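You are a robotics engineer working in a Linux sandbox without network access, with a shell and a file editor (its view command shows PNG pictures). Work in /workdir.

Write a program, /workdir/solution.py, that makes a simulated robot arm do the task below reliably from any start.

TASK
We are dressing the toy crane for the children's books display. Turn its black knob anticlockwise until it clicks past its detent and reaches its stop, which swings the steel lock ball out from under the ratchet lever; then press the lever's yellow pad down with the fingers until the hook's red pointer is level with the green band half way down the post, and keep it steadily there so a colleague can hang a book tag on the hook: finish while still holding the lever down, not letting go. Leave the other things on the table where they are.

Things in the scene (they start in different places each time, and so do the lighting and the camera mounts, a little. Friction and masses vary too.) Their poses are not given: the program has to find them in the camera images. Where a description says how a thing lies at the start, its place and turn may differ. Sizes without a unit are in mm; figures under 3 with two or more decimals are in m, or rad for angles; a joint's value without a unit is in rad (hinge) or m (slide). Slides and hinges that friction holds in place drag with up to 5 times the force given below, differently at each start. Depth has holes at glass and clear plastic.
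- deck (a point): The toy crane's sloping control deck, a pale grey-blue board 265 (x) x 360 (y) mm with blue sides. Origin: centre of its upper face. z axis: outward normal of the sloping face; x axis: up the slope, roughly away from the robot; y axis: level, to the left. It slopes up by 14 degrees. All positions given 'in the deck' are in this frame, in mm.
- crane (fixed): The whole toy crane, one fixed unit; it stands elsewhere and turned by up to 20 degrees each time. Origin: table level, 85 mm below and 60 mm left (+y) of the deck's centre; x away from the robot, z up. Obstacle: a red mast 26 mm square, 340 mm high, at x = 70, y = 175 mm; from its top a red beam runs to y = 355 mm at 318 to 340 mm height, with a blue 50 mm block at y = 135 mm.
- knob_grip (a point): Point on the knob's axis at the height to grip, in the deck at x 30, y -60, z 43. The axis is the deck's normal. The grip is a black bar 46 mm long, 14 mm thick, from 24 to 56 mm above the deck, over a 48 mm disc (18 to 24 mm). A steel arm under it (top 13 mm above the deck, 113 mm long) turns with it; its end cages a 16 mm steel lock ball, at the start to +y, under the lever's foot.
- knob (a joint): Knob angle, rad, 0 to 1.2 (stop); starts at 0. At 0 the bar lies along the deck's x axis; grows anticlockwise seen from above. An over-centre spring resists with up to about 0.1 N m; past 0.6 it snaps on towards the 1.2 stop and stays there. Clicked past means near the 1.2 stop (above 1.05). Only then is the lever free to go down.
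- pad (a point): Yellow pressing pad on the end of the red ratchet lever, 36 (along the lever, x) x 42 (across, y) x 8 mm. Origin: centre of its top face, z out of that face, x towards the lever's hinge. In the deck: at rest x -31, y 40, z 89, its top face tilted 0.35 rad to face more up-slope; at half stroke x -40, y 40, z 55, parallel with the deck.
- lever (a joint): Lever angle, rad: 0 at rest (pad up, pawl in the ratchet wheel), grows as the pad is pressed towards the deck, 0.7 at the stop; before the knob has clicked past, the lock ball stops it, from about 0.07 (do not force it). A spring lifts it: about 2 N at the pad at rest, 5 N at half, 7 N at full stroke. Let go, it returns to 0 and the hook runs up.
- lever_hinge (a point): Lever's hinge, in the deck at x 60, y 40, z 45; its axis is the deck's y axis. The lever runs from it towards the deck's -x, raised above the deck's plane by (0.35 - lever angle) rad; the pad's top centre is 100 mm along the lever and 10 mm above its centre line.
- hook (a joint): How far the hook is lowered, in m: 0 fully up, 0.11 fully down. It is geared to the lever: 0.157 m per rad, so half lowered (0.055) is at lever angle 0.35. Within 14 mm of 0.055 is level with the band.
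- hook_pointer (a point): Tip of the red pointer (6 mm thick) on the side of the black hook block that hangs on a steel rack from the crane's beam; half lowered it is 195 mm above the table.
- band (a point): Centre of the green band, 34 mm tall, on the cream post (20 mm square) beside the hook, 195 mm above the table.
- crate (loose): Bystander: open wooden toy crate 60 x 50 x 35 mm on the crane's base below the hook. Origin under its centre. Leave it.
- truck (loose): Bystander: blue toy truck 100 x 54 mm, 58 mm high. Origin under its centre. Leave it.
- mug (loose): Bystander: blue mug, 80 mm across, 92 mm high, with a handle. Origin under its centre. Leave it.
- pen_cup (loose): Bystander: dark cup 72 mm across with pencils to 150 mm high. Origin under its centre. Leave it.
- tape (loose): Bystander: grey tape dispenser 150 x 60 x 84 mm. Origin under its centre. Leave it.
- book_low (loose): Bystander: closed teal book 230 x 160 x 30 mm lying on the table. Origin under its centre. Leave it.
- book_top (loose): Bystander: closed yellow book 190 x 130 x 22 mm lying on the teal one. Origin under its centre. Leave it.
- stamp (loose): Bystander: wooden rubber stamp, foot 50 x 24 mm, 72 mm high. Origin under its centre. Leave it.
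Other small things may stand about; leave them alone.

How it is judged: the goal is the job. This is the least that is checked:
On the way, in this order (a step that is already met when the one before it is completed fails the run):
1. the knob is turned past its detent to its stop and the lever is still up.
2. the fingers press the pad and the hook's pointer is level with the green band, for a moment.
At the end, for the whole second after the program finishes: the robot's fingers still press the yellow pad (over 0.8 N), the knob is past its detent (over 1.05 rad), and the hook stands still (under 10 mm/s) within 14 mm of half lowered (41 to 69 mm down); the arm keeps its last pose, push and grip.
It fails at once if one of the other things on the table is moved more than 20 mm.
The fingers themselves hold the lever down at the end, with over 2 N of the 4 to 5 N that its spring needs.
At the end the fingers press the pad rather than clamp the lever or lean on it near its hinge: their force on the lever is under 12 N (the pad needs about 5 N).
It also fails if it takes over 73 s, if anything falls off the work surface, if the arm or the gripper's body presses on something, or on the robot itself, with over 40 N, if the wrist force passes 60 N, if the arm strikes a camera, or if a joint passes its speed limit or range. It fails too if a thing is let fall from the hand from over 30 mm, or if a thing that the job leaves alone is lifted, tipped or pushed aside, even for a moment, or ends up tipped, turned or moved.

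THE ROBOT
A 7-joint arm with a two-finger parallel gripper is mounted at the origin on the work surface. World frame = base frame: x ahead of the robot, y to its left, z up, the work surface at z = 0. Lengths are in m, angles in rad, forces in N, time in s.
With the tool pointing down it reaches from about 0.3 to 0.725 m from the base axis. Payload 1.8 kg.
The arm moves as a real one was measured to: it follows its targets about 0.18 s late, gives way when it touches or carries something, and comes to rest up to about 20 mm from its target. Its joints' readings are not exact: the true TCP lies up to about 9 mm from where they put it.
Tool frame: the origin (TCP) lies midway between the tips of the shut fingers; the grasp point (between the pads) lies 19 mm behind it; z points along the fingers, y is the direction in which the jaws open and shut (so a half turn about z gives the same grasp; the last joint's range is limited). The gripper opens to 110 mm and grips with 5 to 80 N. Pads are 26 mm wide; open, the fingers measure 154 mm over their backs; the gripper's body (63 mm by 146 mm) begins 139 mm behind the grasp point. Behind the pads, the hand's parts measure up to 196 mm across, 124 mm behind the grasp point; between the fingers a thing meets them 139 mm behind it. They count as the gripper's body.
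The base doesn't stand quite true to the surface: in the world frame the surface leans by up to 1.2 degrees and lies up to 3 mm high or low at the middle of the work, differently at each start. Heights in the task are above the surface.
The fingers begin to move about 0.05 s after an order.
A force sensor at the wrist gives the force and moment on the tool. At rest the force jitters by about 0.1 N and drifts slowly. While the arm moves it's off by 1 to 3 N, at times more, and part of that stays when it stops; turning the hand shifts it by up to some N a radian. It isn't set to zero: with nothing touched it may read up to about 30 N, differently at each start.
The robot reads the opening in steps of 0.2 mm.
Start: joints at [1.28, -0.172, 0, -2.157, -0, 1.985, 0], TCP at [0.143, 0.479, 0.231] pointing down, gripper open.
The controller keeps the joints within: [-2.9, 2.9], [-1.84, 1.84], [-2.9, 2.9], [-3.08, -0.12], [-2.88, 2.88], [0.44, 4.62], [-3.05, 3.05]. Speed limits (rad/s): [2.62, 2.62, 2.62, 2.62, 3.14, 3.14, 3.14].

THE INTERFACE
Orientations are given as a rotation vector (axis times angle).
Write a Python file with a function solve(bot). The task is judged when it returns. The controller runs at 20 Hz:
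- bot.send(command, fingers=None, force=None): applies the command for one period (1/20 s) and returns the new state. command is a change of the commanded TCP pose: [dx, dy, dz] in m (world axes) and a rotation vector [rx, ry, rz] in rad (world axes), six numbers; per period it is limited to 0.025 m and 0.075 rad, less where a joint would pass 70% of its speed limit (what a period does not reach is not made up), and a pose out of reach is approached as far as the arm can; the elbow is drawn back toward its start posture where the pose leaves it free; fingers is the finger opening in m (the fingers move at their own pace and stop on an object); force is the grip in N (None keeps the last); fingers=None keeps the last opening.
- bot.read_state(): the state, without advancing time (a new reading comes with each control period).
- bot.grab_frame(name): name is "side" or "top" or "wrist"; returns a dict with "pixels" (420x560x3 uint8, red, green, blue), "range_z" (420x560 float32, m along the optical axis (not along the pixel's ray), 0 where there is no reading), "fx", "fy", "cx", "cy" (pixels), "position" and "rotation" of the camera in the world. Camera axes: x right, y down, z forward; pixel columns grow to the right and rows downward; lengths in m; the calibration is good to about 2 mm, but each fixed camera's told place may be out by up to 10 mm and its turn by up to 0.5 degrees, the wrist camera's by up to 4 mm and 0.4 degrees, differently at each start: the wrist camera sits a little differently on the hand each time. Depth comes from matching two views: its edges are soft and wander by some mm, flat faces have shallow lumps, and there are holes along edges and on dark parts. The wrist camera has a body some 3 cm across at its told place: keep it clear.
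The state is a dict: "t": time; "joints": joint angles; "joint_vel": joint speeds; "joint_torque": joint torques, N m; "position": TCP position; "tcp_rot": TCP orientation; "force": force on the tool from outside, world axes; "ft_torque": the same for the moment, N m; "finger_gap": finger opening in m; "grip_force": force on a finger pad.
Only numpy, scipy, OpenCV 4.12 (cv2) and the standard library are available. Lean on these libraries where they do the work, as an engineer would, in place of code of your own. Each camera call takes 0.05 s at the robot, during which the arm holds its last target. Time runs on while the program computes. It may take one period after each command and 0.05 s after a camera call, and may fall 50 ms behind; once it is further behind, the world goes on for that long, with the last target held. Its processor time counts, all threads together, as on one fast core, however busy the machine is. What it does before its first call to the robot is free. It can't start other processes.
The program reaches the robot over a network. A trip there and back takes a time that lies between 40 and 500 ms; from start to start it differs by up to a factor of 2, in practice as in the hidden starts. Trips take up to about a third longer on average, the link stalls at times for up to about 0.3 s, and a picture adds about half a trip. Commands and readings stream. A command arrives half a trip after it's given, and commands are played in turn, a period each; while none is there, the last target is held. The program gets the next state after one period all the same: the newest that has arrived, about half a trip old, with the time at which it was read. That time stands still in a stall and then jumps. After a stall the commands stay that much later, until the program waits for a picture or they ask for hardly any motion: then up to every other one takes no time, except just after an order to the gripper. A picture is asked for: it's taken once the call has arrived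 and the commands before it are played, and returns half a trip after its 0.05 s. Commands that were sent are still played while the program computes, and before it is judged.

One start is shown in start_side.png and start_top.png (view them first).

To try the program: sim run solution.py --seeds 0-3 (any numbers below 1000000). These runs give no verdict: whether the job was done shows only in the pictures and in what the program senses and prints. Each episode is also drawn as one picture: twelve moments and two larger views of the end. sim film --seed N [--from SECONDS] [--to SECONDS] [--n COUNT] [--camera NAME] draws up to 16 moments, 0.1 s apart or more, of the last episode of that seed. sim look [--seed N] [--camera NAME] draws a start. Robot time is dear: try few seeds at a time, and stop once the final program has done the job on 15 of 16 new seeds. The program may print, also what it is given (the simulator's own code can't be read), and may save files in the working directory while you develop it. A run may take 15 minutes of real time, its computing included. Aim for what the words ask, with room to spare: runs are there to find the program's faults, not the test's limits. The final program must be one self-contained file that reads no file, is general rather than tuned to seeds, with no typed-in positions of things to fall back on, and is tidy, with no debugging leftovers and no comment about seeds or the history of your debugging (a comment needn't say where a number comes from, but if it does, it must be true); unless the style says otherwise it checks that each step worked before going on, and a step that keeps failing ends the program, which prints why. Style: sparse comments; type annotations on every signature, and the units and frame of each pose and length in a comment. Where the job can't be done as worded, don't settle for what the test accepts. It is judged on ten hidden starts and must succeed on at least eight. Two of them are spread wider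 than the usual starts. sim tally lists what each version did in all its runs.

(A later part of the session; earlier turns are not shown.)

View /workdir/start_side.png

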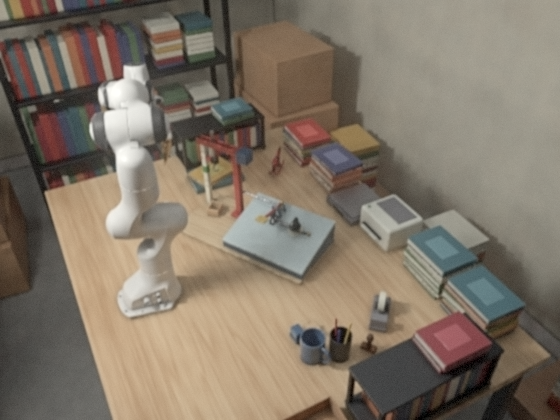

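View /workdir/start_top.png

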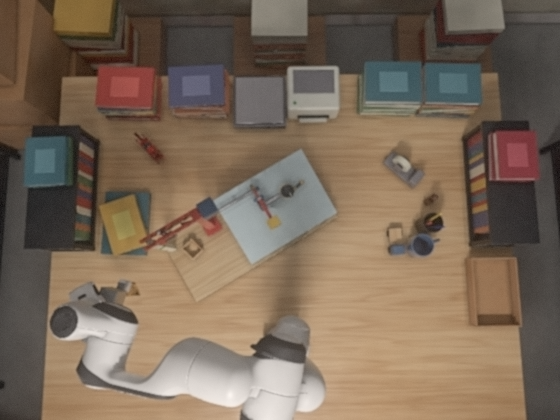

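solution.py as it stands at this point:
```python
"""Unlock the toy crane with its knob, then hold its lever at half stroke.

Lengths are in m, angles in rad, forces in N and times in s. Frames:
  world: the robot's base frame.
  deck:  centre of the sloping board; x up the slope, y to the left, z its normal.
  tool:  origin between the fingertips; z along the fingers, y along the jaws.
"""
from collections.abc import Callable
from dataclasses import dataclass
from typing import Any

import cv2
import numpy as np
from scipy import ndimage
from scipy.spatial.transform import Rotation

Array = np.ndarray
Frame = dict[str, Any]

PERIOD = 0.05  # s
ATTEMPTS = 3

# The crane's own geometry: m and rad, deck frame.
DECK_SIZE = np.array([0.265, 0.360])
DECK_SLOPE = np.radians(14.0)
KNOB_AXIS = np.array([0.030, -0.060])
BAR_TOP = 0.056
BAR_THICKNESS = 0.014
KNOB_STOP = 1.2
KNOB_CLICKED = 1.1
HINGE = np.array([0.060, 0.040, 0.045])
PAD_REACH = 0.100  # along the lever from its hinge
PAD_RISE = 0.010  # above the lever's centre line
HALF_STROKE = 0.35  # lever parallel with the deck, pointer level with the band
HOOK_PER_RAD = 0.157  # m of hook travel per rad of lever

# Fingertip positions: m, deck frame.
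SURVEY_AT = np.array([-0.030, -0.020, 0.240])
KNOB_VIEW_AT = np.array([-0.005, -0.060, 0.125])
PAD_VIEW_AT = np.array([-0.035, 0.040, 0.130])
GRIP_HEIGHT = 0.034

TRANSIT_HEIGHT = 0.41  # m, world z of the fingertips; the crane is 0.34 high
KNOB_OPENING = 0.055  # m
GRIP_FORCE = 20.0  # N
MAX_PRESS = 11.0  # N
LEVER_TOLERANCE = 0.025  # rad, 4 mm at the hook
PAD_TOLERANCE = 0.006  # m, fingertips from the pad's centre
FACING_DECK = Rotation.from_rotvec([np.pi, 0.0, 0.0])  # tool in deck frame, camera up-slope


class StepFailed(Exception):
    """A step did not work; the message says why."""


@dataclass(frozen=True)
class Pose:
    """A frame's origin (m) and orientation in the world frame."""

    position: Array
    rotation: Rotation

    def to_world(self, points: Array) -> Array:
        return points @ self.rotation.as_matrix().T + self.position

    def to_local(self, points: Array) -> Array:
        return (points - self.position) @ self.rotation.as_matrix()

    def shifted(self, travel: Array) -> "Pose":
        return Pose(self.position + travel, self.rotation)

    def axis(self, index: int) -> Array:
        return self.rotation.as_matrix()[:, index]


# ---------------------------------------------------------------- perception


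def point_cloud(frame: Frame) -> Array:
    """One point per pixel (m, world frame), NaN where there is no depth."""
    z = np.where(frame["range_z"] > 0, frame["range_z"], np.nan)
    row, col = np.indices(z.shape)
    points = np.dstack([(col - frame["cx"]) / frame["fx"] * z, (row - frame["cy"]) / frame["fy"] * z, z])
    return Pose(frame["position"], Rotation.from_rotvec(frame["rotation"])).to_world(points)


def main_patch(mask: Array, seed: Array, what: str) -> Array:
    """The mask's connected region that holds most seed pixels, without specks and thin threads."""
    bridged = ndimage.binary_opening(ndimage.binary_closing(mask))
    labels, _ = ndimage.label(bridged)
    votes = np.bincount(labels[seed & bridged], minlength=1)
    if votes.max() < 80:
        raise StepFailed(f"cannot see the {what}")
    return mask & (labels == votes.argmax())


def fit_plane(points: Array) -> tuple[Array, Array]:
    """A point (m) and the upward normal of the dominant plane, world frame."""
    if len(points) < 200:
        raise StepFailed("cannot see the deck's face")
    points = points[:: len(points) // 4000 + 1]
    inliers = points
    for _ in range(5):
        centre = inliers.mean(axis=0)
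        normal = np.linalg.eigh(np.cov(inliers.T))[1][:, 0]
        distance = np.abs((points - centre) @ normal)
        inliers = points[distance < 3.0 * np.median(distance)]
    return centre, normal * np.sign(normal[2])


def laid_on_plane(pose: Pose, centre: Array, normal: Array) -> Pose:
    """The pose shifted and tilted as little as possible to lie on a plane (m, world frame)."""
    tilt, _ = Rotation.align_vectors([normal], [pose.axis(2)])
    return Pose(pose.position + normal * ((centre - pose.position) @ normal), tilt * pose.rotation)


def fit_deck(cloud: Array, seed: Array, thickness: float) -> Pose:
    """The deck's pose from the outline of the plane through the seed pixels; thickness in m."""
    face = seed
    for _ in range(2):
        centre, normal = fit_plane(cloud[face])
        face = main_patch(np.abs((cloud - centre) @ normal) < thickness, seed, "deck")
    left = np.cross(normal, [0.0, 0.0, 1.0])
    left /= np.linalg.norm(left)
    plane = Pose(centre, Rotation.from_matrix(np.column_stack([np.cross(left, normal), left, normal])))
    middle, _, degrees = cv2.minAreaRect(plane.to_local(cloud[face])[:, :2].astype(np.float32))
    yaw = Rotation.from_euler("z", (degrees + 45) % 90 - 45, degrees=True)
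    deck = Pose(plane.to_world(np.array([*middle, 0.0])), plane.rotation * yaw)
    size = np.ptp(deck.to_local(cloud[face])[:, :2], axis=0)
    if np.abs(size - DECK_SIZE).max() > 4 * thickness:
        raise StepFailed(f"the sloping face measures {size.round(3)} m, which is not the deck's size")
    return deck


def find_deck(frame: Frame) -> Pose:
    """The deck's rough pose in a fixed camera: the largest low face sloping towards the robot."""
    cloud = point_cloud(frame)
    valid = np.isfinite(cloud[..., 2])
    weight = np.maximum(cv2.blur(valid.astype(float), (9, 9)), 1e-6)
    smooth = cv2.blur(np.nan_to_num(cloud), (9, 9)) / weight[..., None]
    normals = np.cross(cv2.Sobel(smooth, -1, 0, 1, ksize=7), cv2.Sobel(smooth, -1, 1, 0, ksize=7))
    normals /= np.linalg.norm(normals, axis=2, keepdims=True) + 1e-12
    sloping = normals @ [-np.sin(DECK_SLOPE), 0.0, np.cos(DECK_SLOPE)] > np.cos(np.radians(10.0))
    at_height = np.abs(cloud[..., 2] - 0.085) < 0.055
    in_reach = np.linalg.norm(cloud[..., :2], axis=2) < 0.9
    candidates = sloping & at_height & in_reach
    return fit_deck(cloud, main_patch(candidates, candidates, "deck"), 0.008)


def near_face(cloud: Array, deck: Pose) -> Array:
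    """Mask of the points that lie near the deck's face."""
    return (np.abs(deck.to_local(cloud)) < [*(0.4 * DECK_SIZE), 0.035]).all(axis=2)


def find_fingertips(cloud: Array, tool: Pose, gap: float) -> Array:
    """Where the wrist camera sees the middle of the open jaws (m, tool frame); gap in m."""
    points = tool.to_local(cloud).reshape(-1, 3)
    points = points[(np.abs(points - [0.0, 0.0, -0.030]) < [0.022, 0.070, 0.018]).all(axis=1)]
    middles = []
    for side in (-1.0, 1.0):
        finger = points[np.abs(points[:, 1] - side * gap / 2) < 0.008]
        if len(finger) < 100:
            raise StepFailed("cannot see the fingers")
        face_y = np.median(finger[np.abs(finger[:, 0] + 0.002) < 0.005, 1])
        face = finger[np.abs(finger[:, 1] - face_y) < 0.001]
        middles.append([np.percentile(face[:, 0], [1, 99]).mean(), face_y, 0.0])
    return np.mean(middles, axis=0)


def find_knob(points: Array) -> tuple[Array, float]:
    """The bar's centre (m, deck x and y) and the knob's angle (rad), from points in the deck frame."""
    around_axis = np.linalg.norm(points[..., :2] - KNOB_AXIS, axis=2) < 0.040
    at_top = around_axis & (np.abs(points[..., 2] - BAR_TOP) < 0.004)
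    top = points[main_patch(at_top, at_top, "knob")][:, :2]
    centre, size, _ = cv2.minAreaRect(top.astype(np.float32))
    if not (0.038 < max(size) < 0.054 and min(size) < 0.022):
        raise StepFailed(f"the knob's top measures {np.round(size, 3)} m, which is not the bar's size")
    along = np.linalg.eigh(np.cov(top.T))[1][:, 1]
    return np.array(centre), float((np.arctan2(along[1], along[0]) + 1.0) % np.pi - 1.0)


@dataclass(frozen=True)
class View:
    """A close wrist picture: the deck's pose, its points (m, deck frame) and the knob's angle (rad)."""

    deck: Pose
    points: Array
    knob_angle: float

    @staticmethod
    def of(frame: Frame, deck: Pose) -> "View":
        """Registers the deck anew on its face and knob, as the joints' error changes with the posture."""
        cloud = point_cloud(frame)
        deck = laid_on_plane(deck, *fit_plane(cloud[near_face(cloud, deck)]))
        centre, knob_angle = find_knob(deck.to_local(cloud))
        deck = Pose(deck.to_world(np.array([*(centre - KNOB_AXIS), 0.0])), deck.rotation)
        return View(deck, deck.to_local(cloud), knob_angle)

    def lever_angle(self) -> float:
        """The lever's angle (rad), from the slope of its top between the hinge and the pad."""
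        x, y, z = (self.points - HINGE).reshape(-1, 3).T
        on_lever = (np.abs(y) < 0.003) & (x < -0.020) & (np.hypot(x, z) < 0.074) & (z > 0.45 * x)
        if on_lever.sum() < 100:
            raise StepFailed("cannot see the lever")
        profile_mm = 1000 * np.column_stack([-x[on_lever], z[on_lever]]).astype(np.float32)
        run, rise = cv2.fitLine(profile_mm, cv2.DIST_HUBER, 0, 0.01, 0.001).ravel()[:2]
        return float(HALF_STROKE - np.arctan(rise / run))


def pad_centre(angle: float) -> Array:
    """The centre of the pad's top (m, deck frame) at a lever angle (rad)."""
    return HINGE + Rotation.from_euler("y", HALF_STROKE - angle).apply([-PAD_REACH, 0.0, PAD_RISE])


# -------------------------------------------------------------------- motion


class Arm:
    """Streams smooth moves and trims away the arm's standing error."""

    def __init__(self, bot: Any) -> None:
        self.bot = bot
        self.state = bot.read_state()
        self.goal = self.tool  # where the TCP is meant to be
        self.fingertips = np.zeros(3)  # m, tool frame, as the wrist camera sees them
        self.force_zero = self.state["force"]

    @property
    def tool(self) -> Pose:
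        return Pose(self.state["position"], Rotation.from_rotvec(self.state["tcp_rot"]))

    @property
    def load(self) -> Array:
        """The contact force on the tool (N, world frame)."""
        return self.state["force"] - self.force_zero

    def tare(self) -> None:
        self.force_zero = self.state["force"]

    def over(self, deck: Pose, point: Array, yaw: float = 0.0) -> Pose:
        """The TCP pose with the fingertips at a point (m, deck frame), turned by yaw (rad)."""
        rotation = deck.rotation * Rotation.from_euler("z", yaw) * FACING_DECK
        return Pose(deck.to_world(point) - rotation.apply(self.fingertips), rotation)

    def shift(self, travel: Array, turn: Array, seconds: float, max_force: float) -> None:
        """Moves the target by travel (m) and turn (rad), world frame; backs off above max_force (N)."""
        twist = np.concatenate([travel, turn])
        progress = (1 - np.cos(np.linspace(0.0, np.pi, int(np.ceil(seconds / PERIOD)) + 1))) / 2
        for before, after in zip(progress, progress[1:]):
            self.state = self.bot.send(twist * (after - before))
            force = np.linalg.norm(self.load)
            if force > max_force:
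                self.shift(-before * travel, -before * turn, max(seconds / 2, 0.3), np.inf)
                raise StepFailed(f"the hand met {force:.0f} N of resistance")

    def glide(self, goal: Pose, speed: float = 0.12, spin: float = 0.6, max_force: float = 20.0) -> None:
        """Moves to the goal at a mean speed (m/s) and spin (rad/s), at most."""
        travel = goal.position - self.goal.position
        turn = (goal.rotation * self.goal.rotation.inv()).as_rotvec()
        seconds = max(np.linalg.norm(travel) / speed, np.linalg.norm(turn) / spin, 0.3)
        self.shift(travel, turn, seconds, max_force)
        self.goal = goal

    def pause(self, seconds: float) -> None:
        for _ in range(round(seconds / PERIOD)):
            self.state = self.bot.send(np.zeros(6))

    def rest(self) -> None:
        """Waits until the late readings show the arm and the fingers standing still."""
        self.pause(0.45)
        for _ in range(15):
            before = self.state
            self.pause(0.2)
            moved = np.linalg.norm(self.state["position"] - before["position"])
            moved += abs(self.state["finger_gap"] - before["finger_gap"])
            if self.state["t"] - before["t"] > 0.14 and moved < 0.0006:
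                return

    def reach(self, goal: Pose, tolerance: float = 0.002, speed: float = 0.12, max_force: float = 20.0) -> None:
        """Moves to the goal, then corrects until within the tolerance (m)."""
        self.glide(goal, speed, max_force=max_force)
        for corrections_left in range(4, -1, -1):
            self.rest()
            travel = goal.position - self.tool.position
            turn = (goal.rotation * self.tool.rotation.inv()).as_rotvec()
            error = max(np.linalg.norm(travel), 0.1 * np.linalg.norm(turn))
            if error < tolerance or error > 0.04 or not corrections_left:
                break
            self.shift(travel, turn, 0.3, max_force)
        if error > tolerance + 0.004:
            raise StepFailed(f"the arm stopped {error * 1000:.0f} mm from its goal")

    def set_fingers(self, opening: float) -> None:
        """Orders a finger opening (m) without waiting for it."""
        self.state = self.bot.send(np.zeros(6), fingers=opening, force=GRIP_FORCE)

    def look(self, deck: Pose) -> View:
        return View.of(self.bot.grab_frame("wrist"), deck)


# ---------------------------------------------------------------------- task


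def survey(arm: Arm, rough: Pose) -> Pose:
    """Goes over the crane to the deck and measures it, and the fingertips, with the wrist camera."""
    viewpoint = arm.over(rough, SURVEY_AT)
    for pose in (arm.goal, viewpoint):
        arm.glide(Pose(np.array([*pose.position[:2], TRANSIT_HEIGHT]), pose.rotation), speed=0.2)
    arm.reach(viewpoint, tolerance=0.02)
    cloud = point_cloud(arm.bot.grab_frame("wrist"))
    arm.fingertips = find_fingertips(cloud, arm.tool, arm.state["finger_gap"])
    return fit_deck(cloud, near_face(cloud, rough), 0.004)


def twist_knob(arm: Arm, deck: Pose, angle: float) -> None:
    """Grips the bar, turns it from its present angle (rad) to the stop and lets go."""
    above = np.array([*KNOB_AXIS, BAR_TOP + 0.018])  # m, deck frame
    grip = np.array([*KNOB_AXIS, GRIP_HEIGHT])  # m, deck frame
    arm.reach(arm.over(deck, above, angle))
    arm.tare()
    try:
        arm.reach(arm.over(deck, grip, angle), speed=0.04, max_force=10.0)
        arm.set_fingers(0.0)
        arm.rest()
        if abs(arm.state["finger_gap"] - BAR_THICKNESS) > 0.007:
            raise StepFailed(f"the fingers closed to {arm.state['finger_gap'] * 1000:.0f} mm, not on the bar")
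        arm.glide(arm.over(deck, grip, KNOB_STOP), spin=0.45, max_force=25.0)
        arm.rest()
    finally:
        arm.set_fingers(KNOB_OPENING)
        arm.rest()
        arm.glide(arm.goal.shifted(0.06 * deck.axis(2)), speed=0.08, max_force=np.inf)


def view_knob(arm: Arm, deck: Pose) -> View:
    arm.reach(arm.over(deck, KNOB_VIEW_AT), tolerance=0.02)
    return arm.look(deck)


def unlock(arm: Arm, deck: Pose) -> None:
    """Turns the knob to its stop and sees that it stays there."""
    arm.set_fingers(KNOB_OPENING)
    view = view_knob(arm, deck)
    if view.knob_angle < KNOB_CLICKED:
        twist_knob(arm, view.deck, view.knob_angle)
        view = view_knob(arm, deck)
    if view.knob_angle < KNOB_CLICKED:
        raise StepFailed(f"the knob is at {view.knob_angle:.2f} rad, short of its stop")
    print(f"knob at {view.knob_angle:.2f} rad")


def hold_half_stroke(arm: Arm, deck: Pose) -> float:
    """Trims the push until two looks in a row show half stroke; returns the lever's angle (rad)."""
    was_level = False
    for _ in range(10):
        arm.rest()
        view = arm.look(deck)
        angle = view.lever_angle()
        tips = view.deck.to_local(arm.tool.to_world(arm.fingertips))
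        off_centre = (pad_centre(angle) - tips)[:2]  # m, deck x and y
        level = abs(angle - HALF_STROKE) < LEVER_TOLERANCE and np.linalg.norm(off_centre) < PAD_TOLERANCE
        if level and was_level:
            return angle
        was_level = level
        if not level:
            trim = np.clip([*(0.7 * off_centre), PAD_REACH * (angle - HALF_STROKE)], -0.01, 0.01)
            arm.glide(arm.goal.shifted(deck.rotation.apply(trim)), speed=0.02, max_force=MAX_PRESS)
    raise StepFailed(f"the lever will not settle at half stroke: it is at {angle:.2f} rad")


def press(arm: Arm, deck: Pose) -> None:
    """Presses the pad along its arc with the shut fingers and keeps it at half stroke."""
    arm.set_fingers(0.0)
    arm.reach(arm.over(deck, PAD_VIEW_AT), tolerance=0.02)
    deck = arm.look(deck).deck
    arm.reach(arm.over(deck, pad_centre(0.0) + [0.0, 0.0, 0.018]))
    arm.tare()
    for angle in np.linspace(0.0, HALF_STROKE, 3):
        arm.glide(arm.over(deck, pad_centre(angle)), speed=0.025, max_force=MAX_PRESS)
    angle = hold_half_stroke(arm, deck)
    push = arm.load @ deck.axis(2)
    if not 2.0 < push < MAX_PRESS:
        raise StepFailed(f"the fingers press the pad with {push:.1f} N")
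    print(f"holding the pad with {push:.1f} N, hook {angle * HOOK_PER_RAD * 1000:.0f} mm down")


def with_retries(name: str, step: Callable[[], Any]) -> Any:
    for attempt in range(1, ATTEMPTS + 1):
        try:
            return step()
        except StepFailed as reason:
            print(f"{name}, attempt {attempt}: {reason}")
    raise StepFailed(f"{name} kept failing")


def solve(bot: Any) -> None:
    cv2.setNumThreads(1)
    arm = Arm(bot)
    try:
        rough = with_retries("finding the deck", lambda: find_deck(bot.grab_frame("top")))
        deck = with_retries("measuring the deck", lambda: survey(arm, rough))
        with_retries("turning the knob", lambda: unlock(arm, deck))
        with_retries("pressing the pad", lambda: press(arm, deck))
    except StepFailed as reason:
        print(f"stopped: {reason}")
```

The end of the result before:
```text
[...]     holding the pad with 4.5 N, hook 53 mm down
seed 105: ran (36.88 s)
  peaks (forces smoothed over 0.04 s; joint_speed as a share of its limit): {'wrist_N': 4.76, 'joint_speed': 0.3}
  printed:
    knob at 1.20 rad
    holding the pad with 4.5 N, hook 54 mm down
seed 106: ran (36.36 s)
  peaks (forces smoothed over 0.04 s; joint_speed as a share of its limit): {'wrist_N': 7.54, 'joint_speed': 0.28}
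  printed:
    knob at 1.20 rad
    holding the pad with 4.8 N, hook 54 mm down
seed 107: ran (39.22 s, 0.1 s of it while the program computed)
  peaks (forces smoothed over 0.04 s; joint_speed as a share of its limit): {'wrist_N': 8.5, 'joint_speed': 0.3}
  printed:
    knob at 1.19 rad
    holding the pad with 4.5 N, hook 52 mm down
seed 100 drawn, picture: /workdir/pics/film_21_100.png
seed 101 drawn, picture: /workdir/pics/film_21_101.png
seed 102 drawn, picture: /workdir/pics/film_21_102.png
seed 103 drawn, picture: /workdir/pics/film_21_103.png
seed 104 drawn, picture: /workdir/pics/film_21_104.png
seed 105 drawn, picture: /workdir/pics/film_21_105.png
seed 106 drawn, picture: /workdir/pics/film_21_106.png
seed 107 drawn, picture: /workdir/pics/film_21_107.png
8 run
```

```bash
cd /workdir; cat > dev/ed2.py <<'E'
s=open('solution.py').read()
def rep(a,b):
    global s
    assert s.count(a)==1,a
    s=s.replace(a,b)
rep("self.pause(0.45)","self.pause(0.6)")
rep('''    def look(self''','''    def await_gap(self, gap: float) -> bool:
        """Whether the fingers come to rest near a gap (m) within a few seconds."""
        for _ in range(round(2.0 / PERIOD)):
            if abs(self.state["finger_gap"] - gap) < GAP_TOLERANCE:
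                break
            self.pause(PERIOD)
        self.rest()
        return abs(self.state["finger_gap"] - gap) < GAP_TOLERANCE

    def look(self''')
rep('''        arm.rest()
        if abs(arm.state["finger_gap"] - BAR_THICKNESS) > 0.007:
''','''        if not arm.await_gap(BAR_THICKNESS):
''')
rep('''        arm.set_fingers(KNOB_OPENING)
        arm.rest()
''','''        arm.set_fingers(KNOB_OPENING)
        if not arm.await_gap(KNOB_OPENING):
            raise StepFailed("the fingers did not let go of the knob")
''')
rep("GRIP_FORCE = 20.0  # N\n","GAP_TOLERANCE = 0.007  # m\nGRIP_FORCE = 20.0  # N\n")
rep('''        on_lever = (np.abs(y) < 0.003) & (x < -0.020) & (np.hypot(x, z) < 0.074) & (z > 0.45 * x)
''','''        in_sweep = np.abs(np.arctan2(z, -x)) < HALF_STROKE + 0.3
        clear_of_deck = z > 0.020 - HINGE[2]
        on_lever = in_sweep & clear_of_deck & (np.abs(y) < 0.003) & (x < -0.020) & (np.hypot(x, z) < 0.074)
''') if False else None
rep('''        on_lever = (np.abs(y) < 0.003) & (x < -0.020) & (np.hypot(x, z) < 0.074) & (z > 0.45 * x)
''','''        above_full_stroke = np.arctan2(z, -x) > -HALF_STROKE - 0.07
        on_lever = above_full_stroke & (np.abs(y) < 0.003) & (x < -0.020) & (np.hypot(x, z) < 0.074)
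''')
open('solution.py','w').write(s)
E
python3 dev/ed2.py
cat > dev/slow.py <<'E'

_s2=solve
class _Slow:
    def __init__(s,b): s.b=b; s.q=[b.read_state()]*10
    def read_state(s): return s.q[0]
    def send(s,c,**k):
        s.q=s.q[1:]+[s.b.send(c,**k)]; return s.q[0]
    def grab_frame(s,n):
        for _ in range(12): s.send(np.zeros(6))
        return s.b.grab_frame(n)
def solve(bot): _s2(_Slow(bot))
E
cat solution.py dev/wrap.py dev/slow.py > dev/r.py; sim run dev/r.py --seeds 6
```

```text
seed 6: ran (53.93 s)
  peaks (forces smoothed over 0.04 s; joint_speed as a share of its limit): {'wrist_N': 4.99, 'joint_speed': 0.3}
  printed:
        0.1 fit_deck (array([ 0.5345, -0.2433,  0.0921]), array([  8.7, -13.5,  -0. ]))
        8.6 find_fingertips [-0.0007  0.0021  0.    ]
        8.6 fit_deck (array([ 0.5357, -0.2543,  0.0909]), array([  8.8, -13. ,  -0.8]))
        11.7 knob -0.011 lever 0.003 pad 0.004 2050 tips [-14.1 -58.8 123.1] dshift [ 1.5  3.  -0.7] load [ 1.5 -2.5  0.4]
        32.0 knob 1.203 lever 0.0 pad 0.005 1831 tips [  1.9 -70.6 120.8] dshift [ 1.6  2.8 -0.7] load [0.1 0.6 0.2]
    knob at 1.20 rad
        35.1 knob 1.18 lever 0.004 pad 0.002 1620 tips [-36.7  36.7 128.5] dshift [3.3 4.  0.7] load [0.  0.2 0. ]
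        43.6 knob 1.2 lever 0.241 pad 0.239 1006 tips [-39.   36.1  62.9] dshift [ 1.2  2.2 -0.2] load [0.3 1.4 3.4]
        46.2 knob 1.208 lever 0.318 pad 0.321 988 tips [-40.1  37.1  54.1] dshift [ 1.1  1.7 -0.2] load [-0.6  0.7  4. ]
        48.4 knob 1.206 lever 0.339 pad 0.341 983 tips [-40.8  36.7  52. ] dshift [ 1.7  2.3 -0.2] load [-1.1  0.4  4.5]
        50.2 knob 1.208 lever 0.341 pad 0.34 988 tips [-40.5  36.7  52.1] dshift [ 1.4  2.2 -0.3] load [-1.2  0.4  4.6]
    holding the pad with 4.6 N, hook 54 mm down
    tag 53573
seed 6 drawn, picture: /workdir/pics/film_22_6.png
1 run
```

```bash
cd /workdir; sim run solution.py --seeds 200-207 | grep -v 'printed:'
```

```bash
cd /workdir; sim run solution.py --seeds 208-215 | grep -v 'printed:'; sim tally
```

```text
seed 200: ran (38.51 s)
  peaks (forces smoothed over 0.04 s; joint_speed as a share of its limit): {'wrist_N': 8.48, 'joint_speed': 0.3}
    knob at 1.19 rad
    holding the pad with 4.3 N, hook 53 mm down
seed 201: ran (37.73 s, 0.05 s of it while the program computed)
  peaks (forces smoothed over 0.04 s; joint_speed as a share of its limit): {'wrist_N': 9.88, 'joint_speed': 0.29}
    knob at 1.19 rad
    holding the pad with 4.7 N, hook 54 mm down
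seed 202: ran (39.8 s, 0.07 s of it while the program computed)
  peaks (forces smoothed over 0.04 s; joint_speed as a share of its limit): {'wrist_N': 4.83, 'joint_speed': 0.29}
    knob at 1.20 rad
    holding the pad with 4.3 N, hook 52 mm down
seed 203: ran (36.0 s)
  peaks (forces smoothed over 0.04 s; joint_speed as a share of its limit): {'wrist_N': 8.46, 'joint_speed': 0.29}
    knob at 1.21 rad
    holding the pad with 4.4 N, hook 53 mm down
seed 204: ran (39.98 s)
  peaks (forces smoothed over 0.04 s; joint_speed as a share of its limit): {'wrist_N': 7.94, 'joint_speed': 0.29}
    knob at 1.19 rad
    holding the pad with 4.3 N, hook 52 mm down
seed 205: ran (35.78 s)
  peaks (forces smoothed over 0.04 s; joint_speed as a share of its limit): {'wrist_N': 9.23, 'joint_speed': 0.28}
    knob at 1.23 rad
    holding the pad with 4.5 N, hook 53 mm down
seed 206: ran (39.82 s)
  peaks (forces smoothed over 0.04 s; joint_speed as a share of its limit): {'wrist_N': 4.81, 'joint_speed': 0.3}
    knob at 1.20 rad
    holding the pad with 4.4 N, hook 53 mm down
seed 207: ran (39.02 s, 0.05 s of it while the program computed)
  peaks (forces smoothed over 0.04 s; joint_speed as a share of its limit): {'wrist_N': 7.76, 'joint_speed': 0.29}
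    knob at 1.22 rad
    holding the pad with 4.3 N, hook 53 mm down
seed 200 drawn, picture: /workdir/pics/film_30_200.png
seed 201 drawn, picture: /workdir/pics/film_30_201.png
seed 202 drawn, picture: /workdir/pics/film_30_202.png
seed 203 drawn, picture: /workdir/pics/film_30_203.png
seed 204 drawn, picture: /workdir/pics/film_30_204.png
seed 205 drawn, picture: /workdir/pics/film_30_205.png
seed 206 drawn, picture: /workdir/pics/film_30_206.png
seed 207 drawn, picture: /workdir/pics/film_30_207.png
8 run
```

```text
seed 208: ran (38.39 s, 0.05 s of it while the program computed)
  peaks (forces smoothed over 0.04 s; joint_speed as a share of its limit): {'wrist_N': 7.21, 'joint_speed': 0.3}
    knob at 1.20 rad
    holding the pad with 4.4 N, hook 51 mm down
seed 209: ran (36.89 s, 0.07 s of it while the program computed)
  peaks (forces smoothed over 0.04 s; joint_speed as a share of its limit): {'wrist_N': 8.74, 'joint_speed': 0.29}
    knob at 1.21 rad
    holding the pad with 4.4 N, hook 54 mm down
seed 210: ran (36.69 s, 0.05 s of it while the program computed)
  peaks (forces smoothed over 0.04 s; joint_speed as a share of its limit): {'wrist_N': 8.01, 'joint_speed': 0.31}
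    knob at 1.21 rad
    holding the pad with 4.4 N, hook 52 mm down
seed 211: ran (39.06 s, 0.07 s of it while the program computed)
  peaks (forces smoothed over 0.04 s; joint_speed as a share of its limit): {'wrist_N': 7.58, 'joint_speed': 0.29}
    knob at 1.21 rad
    holding the pad with 4.6 N, hook 53 mm down
seed 212: ran (36.79 s)
  peaks (forces smoothed over 0.04 s; joint_speed as a share of its limit): {'wrist_N': 7.81, 'joint_speed': 0.29}
    knob at 1.21 rad
    holding the pad with 4.5 N, hook 54 mm down
seed 213: ran (44.17 s)
  peaks (forces smoothed over 0.04 s; joint_speed as a share of its limit): {'wrist_N': 5.74, 'joint_speed': 0.3}
    knob at 1.20 rad
    holding the pad with 4.9 N, hook 55 mm down
seed 214: ran (35.92 s)
  peaks (forces smoothed over 0.04 s; joint_speed as a share of its limit): {'wrist_N': 7.85, 'joint_speed': 0.29}
    knob at 1.19 rad
    holding the pad with 4.5 N, hook 53 mm down
seed 215: ran (38.59 s)
  peaks (forces smoothed over 0.04 s; joint_speed as a share of its limit): {'wrist_N': 4.84, 'joint_speed': 0.29}
    knob at 1.21 rad
    holding the pad with 4.6 N, hook 53 mm down
seed 208 drawn, picture: /workdir/pics/film_38_208.png
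seed 209 drawn, picture: /workdir/pics/film_38_209.png
seed 210 drawn, picture: /workdir/pics/film_38_210.png
seed 211 drawn, picture: /workdir/pics/film_38_211.png
seed 212 drawn, picture: /workdir/pics/film_38_212.png
seed 213 drawn, picture: /workdir/pics/film_38_213.png
seed 214 drawn, picture: /workdir/pics/film_38_214.png
seed 215 drawn, picture: /workdir/pics/film_38_215.png
8 run
version 1, dev/grab.py: 4 runs, on seeds 0-3; peak wrist force 0 N, highest fall 0 mm, largest shift of a thing to be left alone 0 mm
version 2, dev/r.py: 2 runs, on seeds 0-1; peak wrist force 1 N, highest fall 0 mm, largest shift of a thing to be left alone 0 mm
version 3, dev/r.py: 2 runs, on seeds 0-1; peak wrist force 7 N, highest fall 0 mm, largest shift of a thing to be left alone 116 mm
version 4, dev/r.py: 5 runs, on seeds 0,2-5; peak wrist force 8 N, highest fall 0 mm, largest shift of a thing to be left alone 116 mm
version 5, solution.py: 8 runs, on seeds 100-107; peak wrist force 9 N, highest fall 0 mm, largest shift of a thing to be left alone 116 mm
version 6, dev/r.py: 1 runs, on seeds 6; peak wrist force 5 N, highest fall 0 mm, largest shift of a thing to be left alone 116 mm
version 7, solution.py as it stands: 16 runs, on seeds 200-215; peak wrist force 10 N, highest fall 0 mm, largest shift of a thing to be left alone 116 mm
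```

```bash
cd /workdir; cat > dev/t5.py <<'E'
import sys,pickle,glob; sys.path.insert(0,'.')
import solution as S, numpy as np, cv2
from scipy.spatial.transform import Rotation as R
for fn in sorted(glob.glob('dev/L*.pkl')):
    d=pickle.load(open(fn,'rb')); deck=S.Pose(d['deck'][0],R.from_rotvec(d['deck'][1]))
    w=[f for n,f,s in d['fr'] if n=='wrist']
    v=S.View.of(w[3],deck); q=v.points; rel=q[...,:2]-S.KNOB_AXIS; r=np.linalg.norm(rel,axis=2); a=np.arctan2(rel[...,1],rel[...,0])-np.pi/2
    m=(r>.088)&(r<.12)&(abs(a-1.2)<.2)&(q[...,2]>.010)&(q[...,2]<.025)
    if m.sum()>30:
        c=np.median(q[m][:,:2],0); print(fn,'cage at',(c*1e3).round(),'from under the lever',round(np.linalg.norm(c-[.03,.04])*1e3))
E
python3 dev/t5.py
sim film --seed 201 --camera top --n 4; sim film --seed 213 --camera top --n 4;  sim film --seed 205 --camera wrist --from 12 --to 35 --n 12
python3 - <<'E'
import cv2,glob,numpy as np
fs=sorted(glob.glob('/workdir/pics/film_3[08]_2*.png'))
im=[cv2.resize(cv2.imread(f)[675:],(600,225),interpolation=cv2.INTER_AREA) for f in fs]
cv2.imwrite('/workdir/dev/o.png',np.vstack([np.hstack(im[i:i+3]+[im[0]*0]*(3-len(im[i:i+3]))) for i in range(0,16,3)]))
E
```

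View /workdir/dev/o.png

```text
dev/L51201.pkl cage at [-64. -25.] from under the lever 114
dev/L53573.pkl cage at [-64. -24.] from under the lever 114
dev/L55300.pkl cage at [-61. -26.] from under the lever 113
dev/L55697.pkl cage at [-61. -27.] from under the lever 113
dev/L58192.pkl cage at [-65. -25.] from under the lever 115
dev/L58302.pkl cage at [-61. -26.] from under the lever 113
dev/L60744.pkl cage at [-60. -26.] from under the lever 112
picture: /workdir/pics/part_0_201.png
picture: /workdir/pics/part_1_213.png
picture: /workdir/pics/part_2_205.png
```

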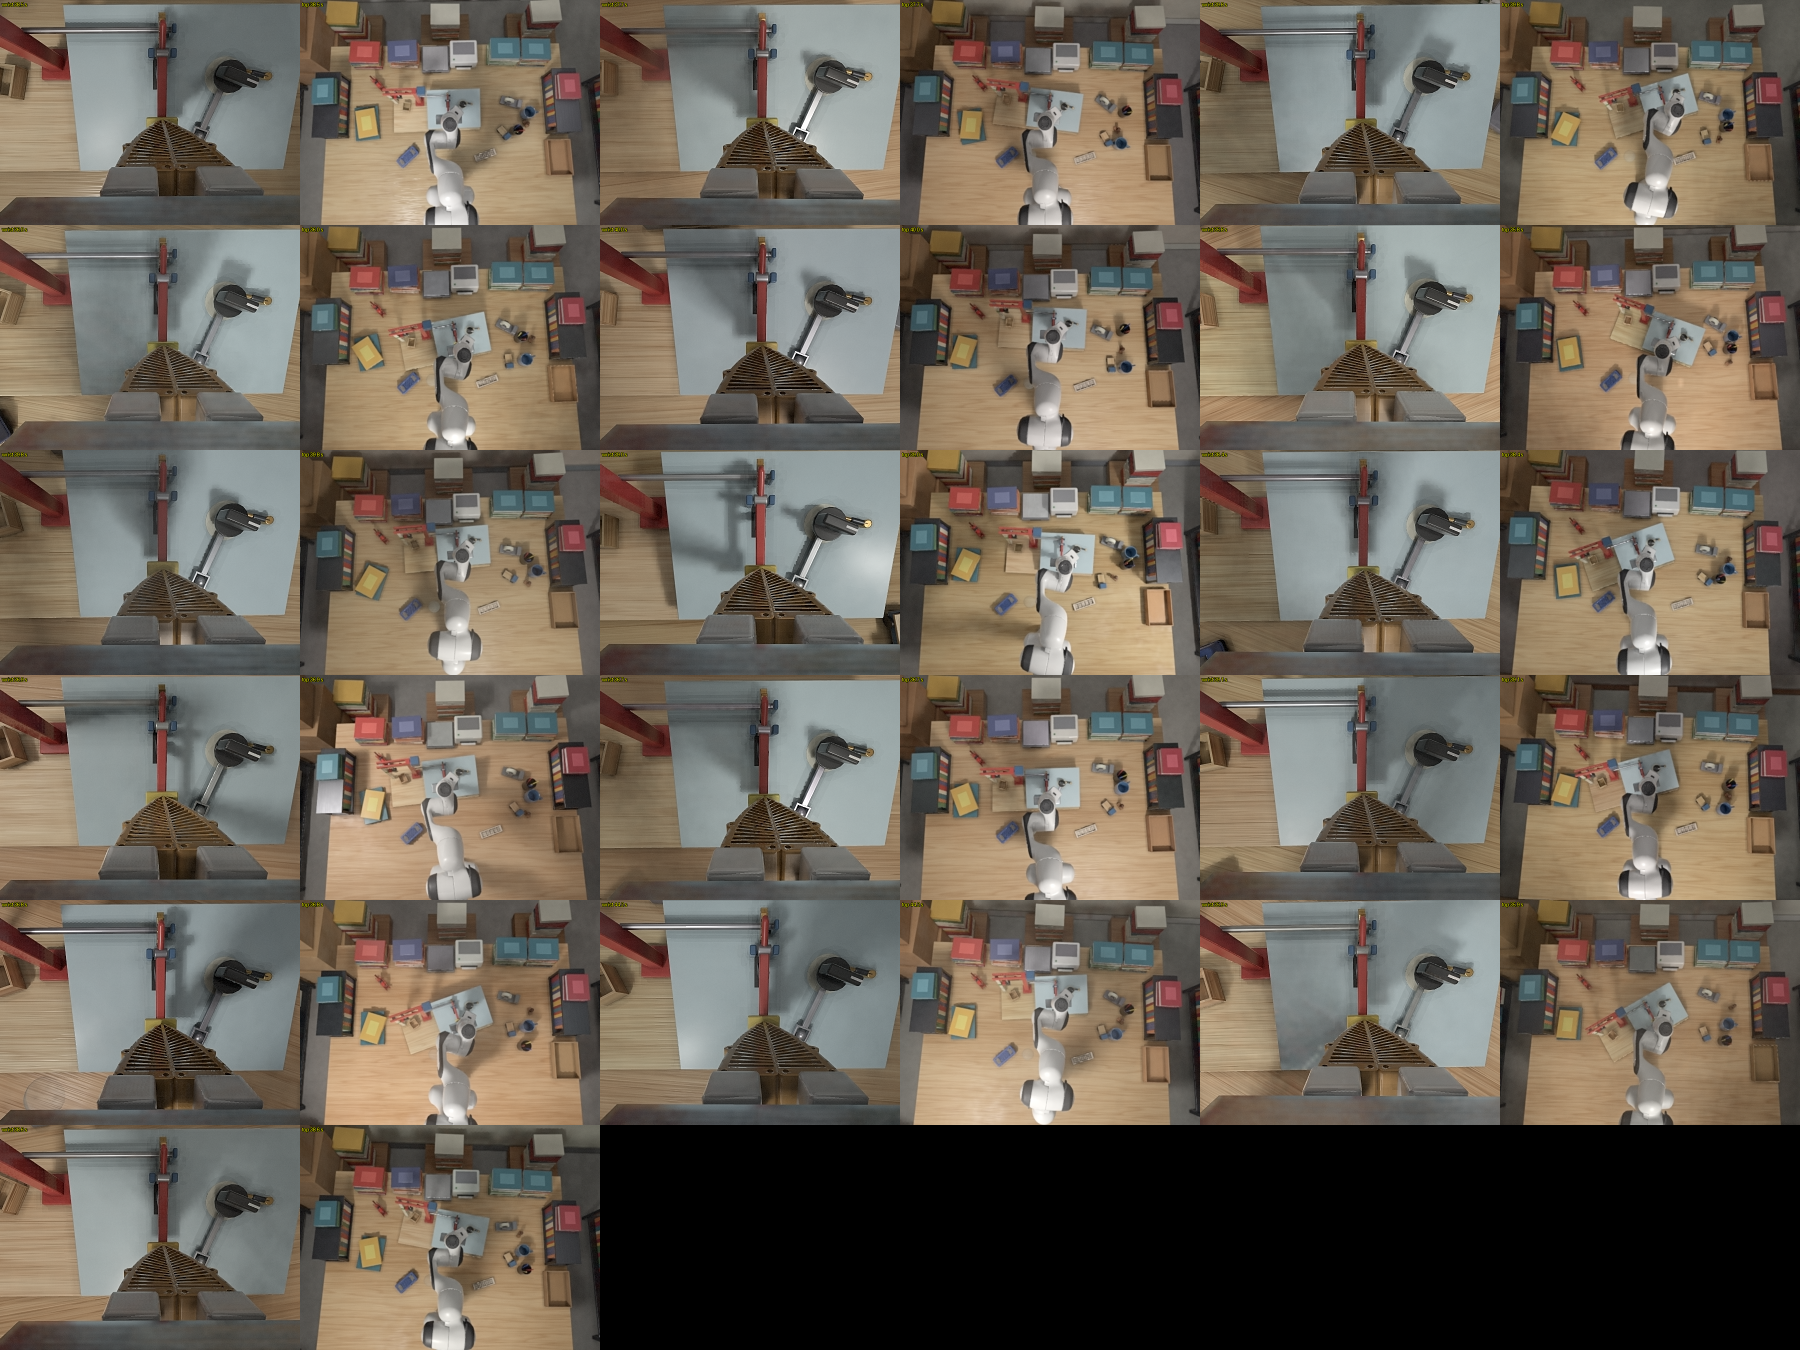

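View /workdir/pics/part_0_201.png

View /workdir/pics/part_2_205.png

```bash
cd /workdir; sim film --seed 6 --camera top --n 2; grep -nE "seed|pickle|open\(" solution.py; awk 'length>120' solution.py; rm -rf __pycache__
```

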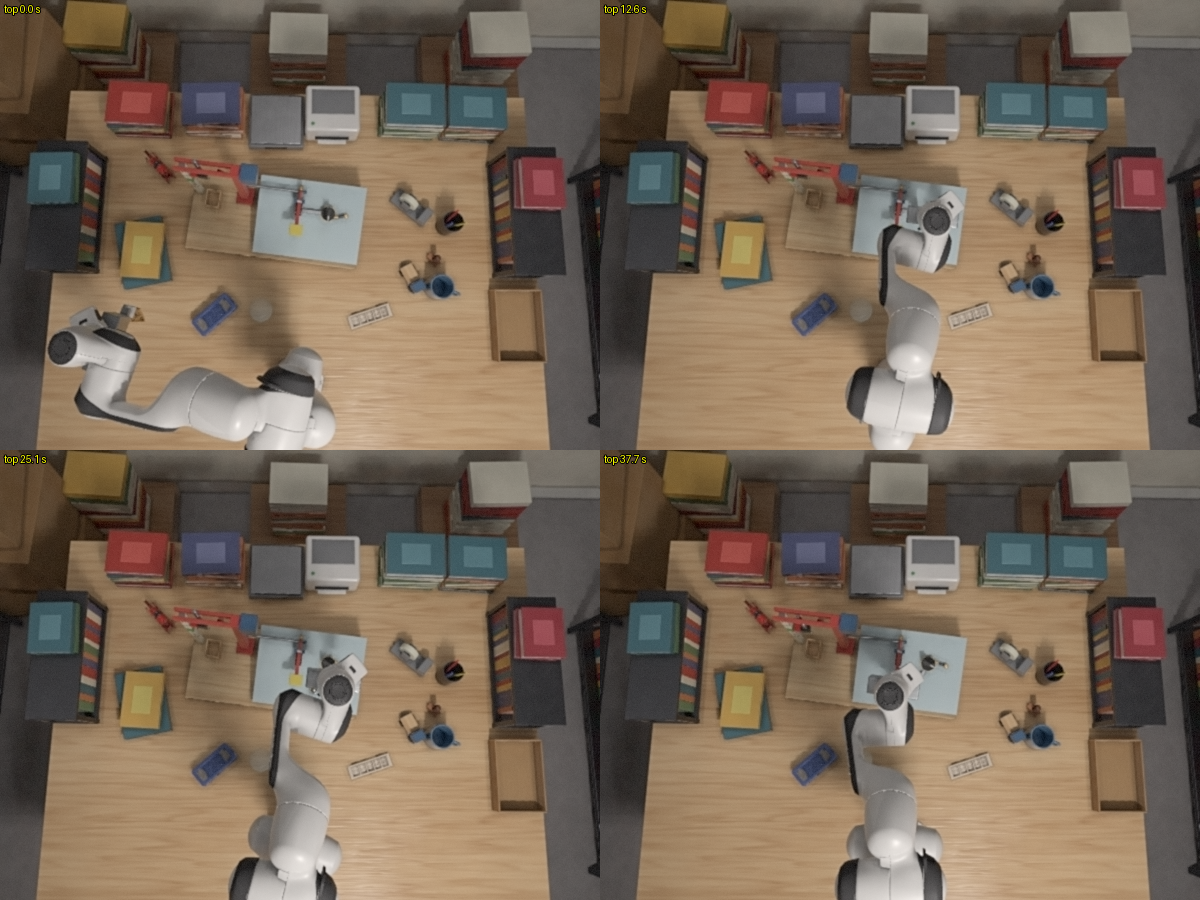

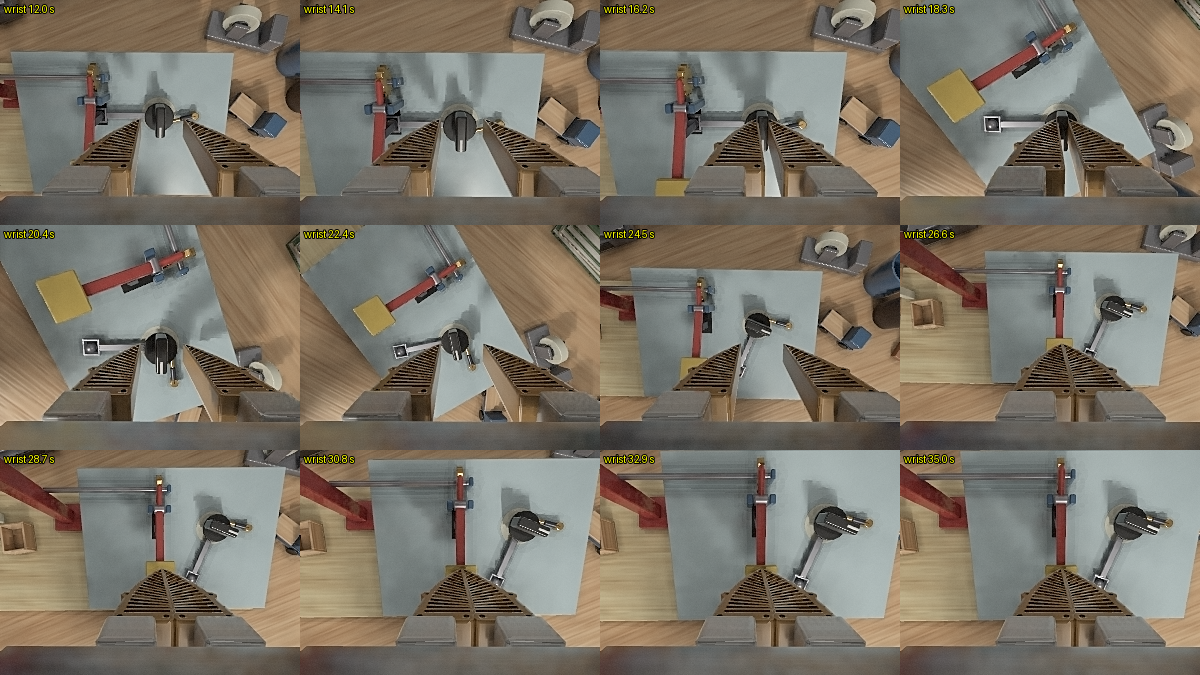

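```text
picture: /workdir/pics/part_3_6.png
88:def main_patch(mask: Array, seed: Array, what: str) -> Array:
89:    """The mask's connected region that holds most seed pixels, without specks and thin threads."""
92:    votes = np.bincount(labels[seed & bridged], minlength=1)
118:def fit_deck(cloud: Array, seed: Array, thickness: float) -> Pose:
119:    """The deck's pose from the outline of the plane through the seed pixels; thickness in m."""
120:    face = seed
123:        face = main_patch(np.abs((cloud - centre) @ normal) < thickness, seed, "deck")
```

View /workdir/pics/part_3_6.png

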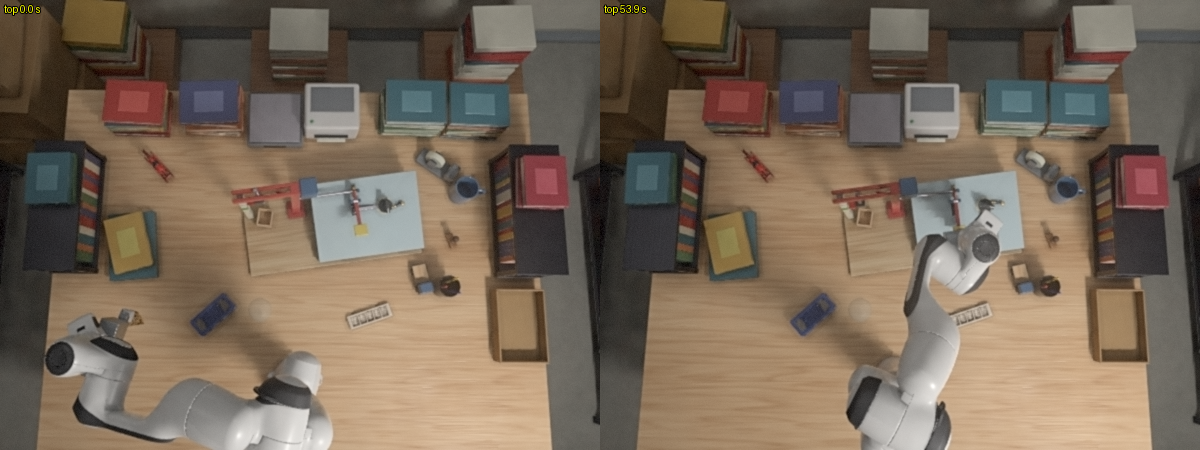

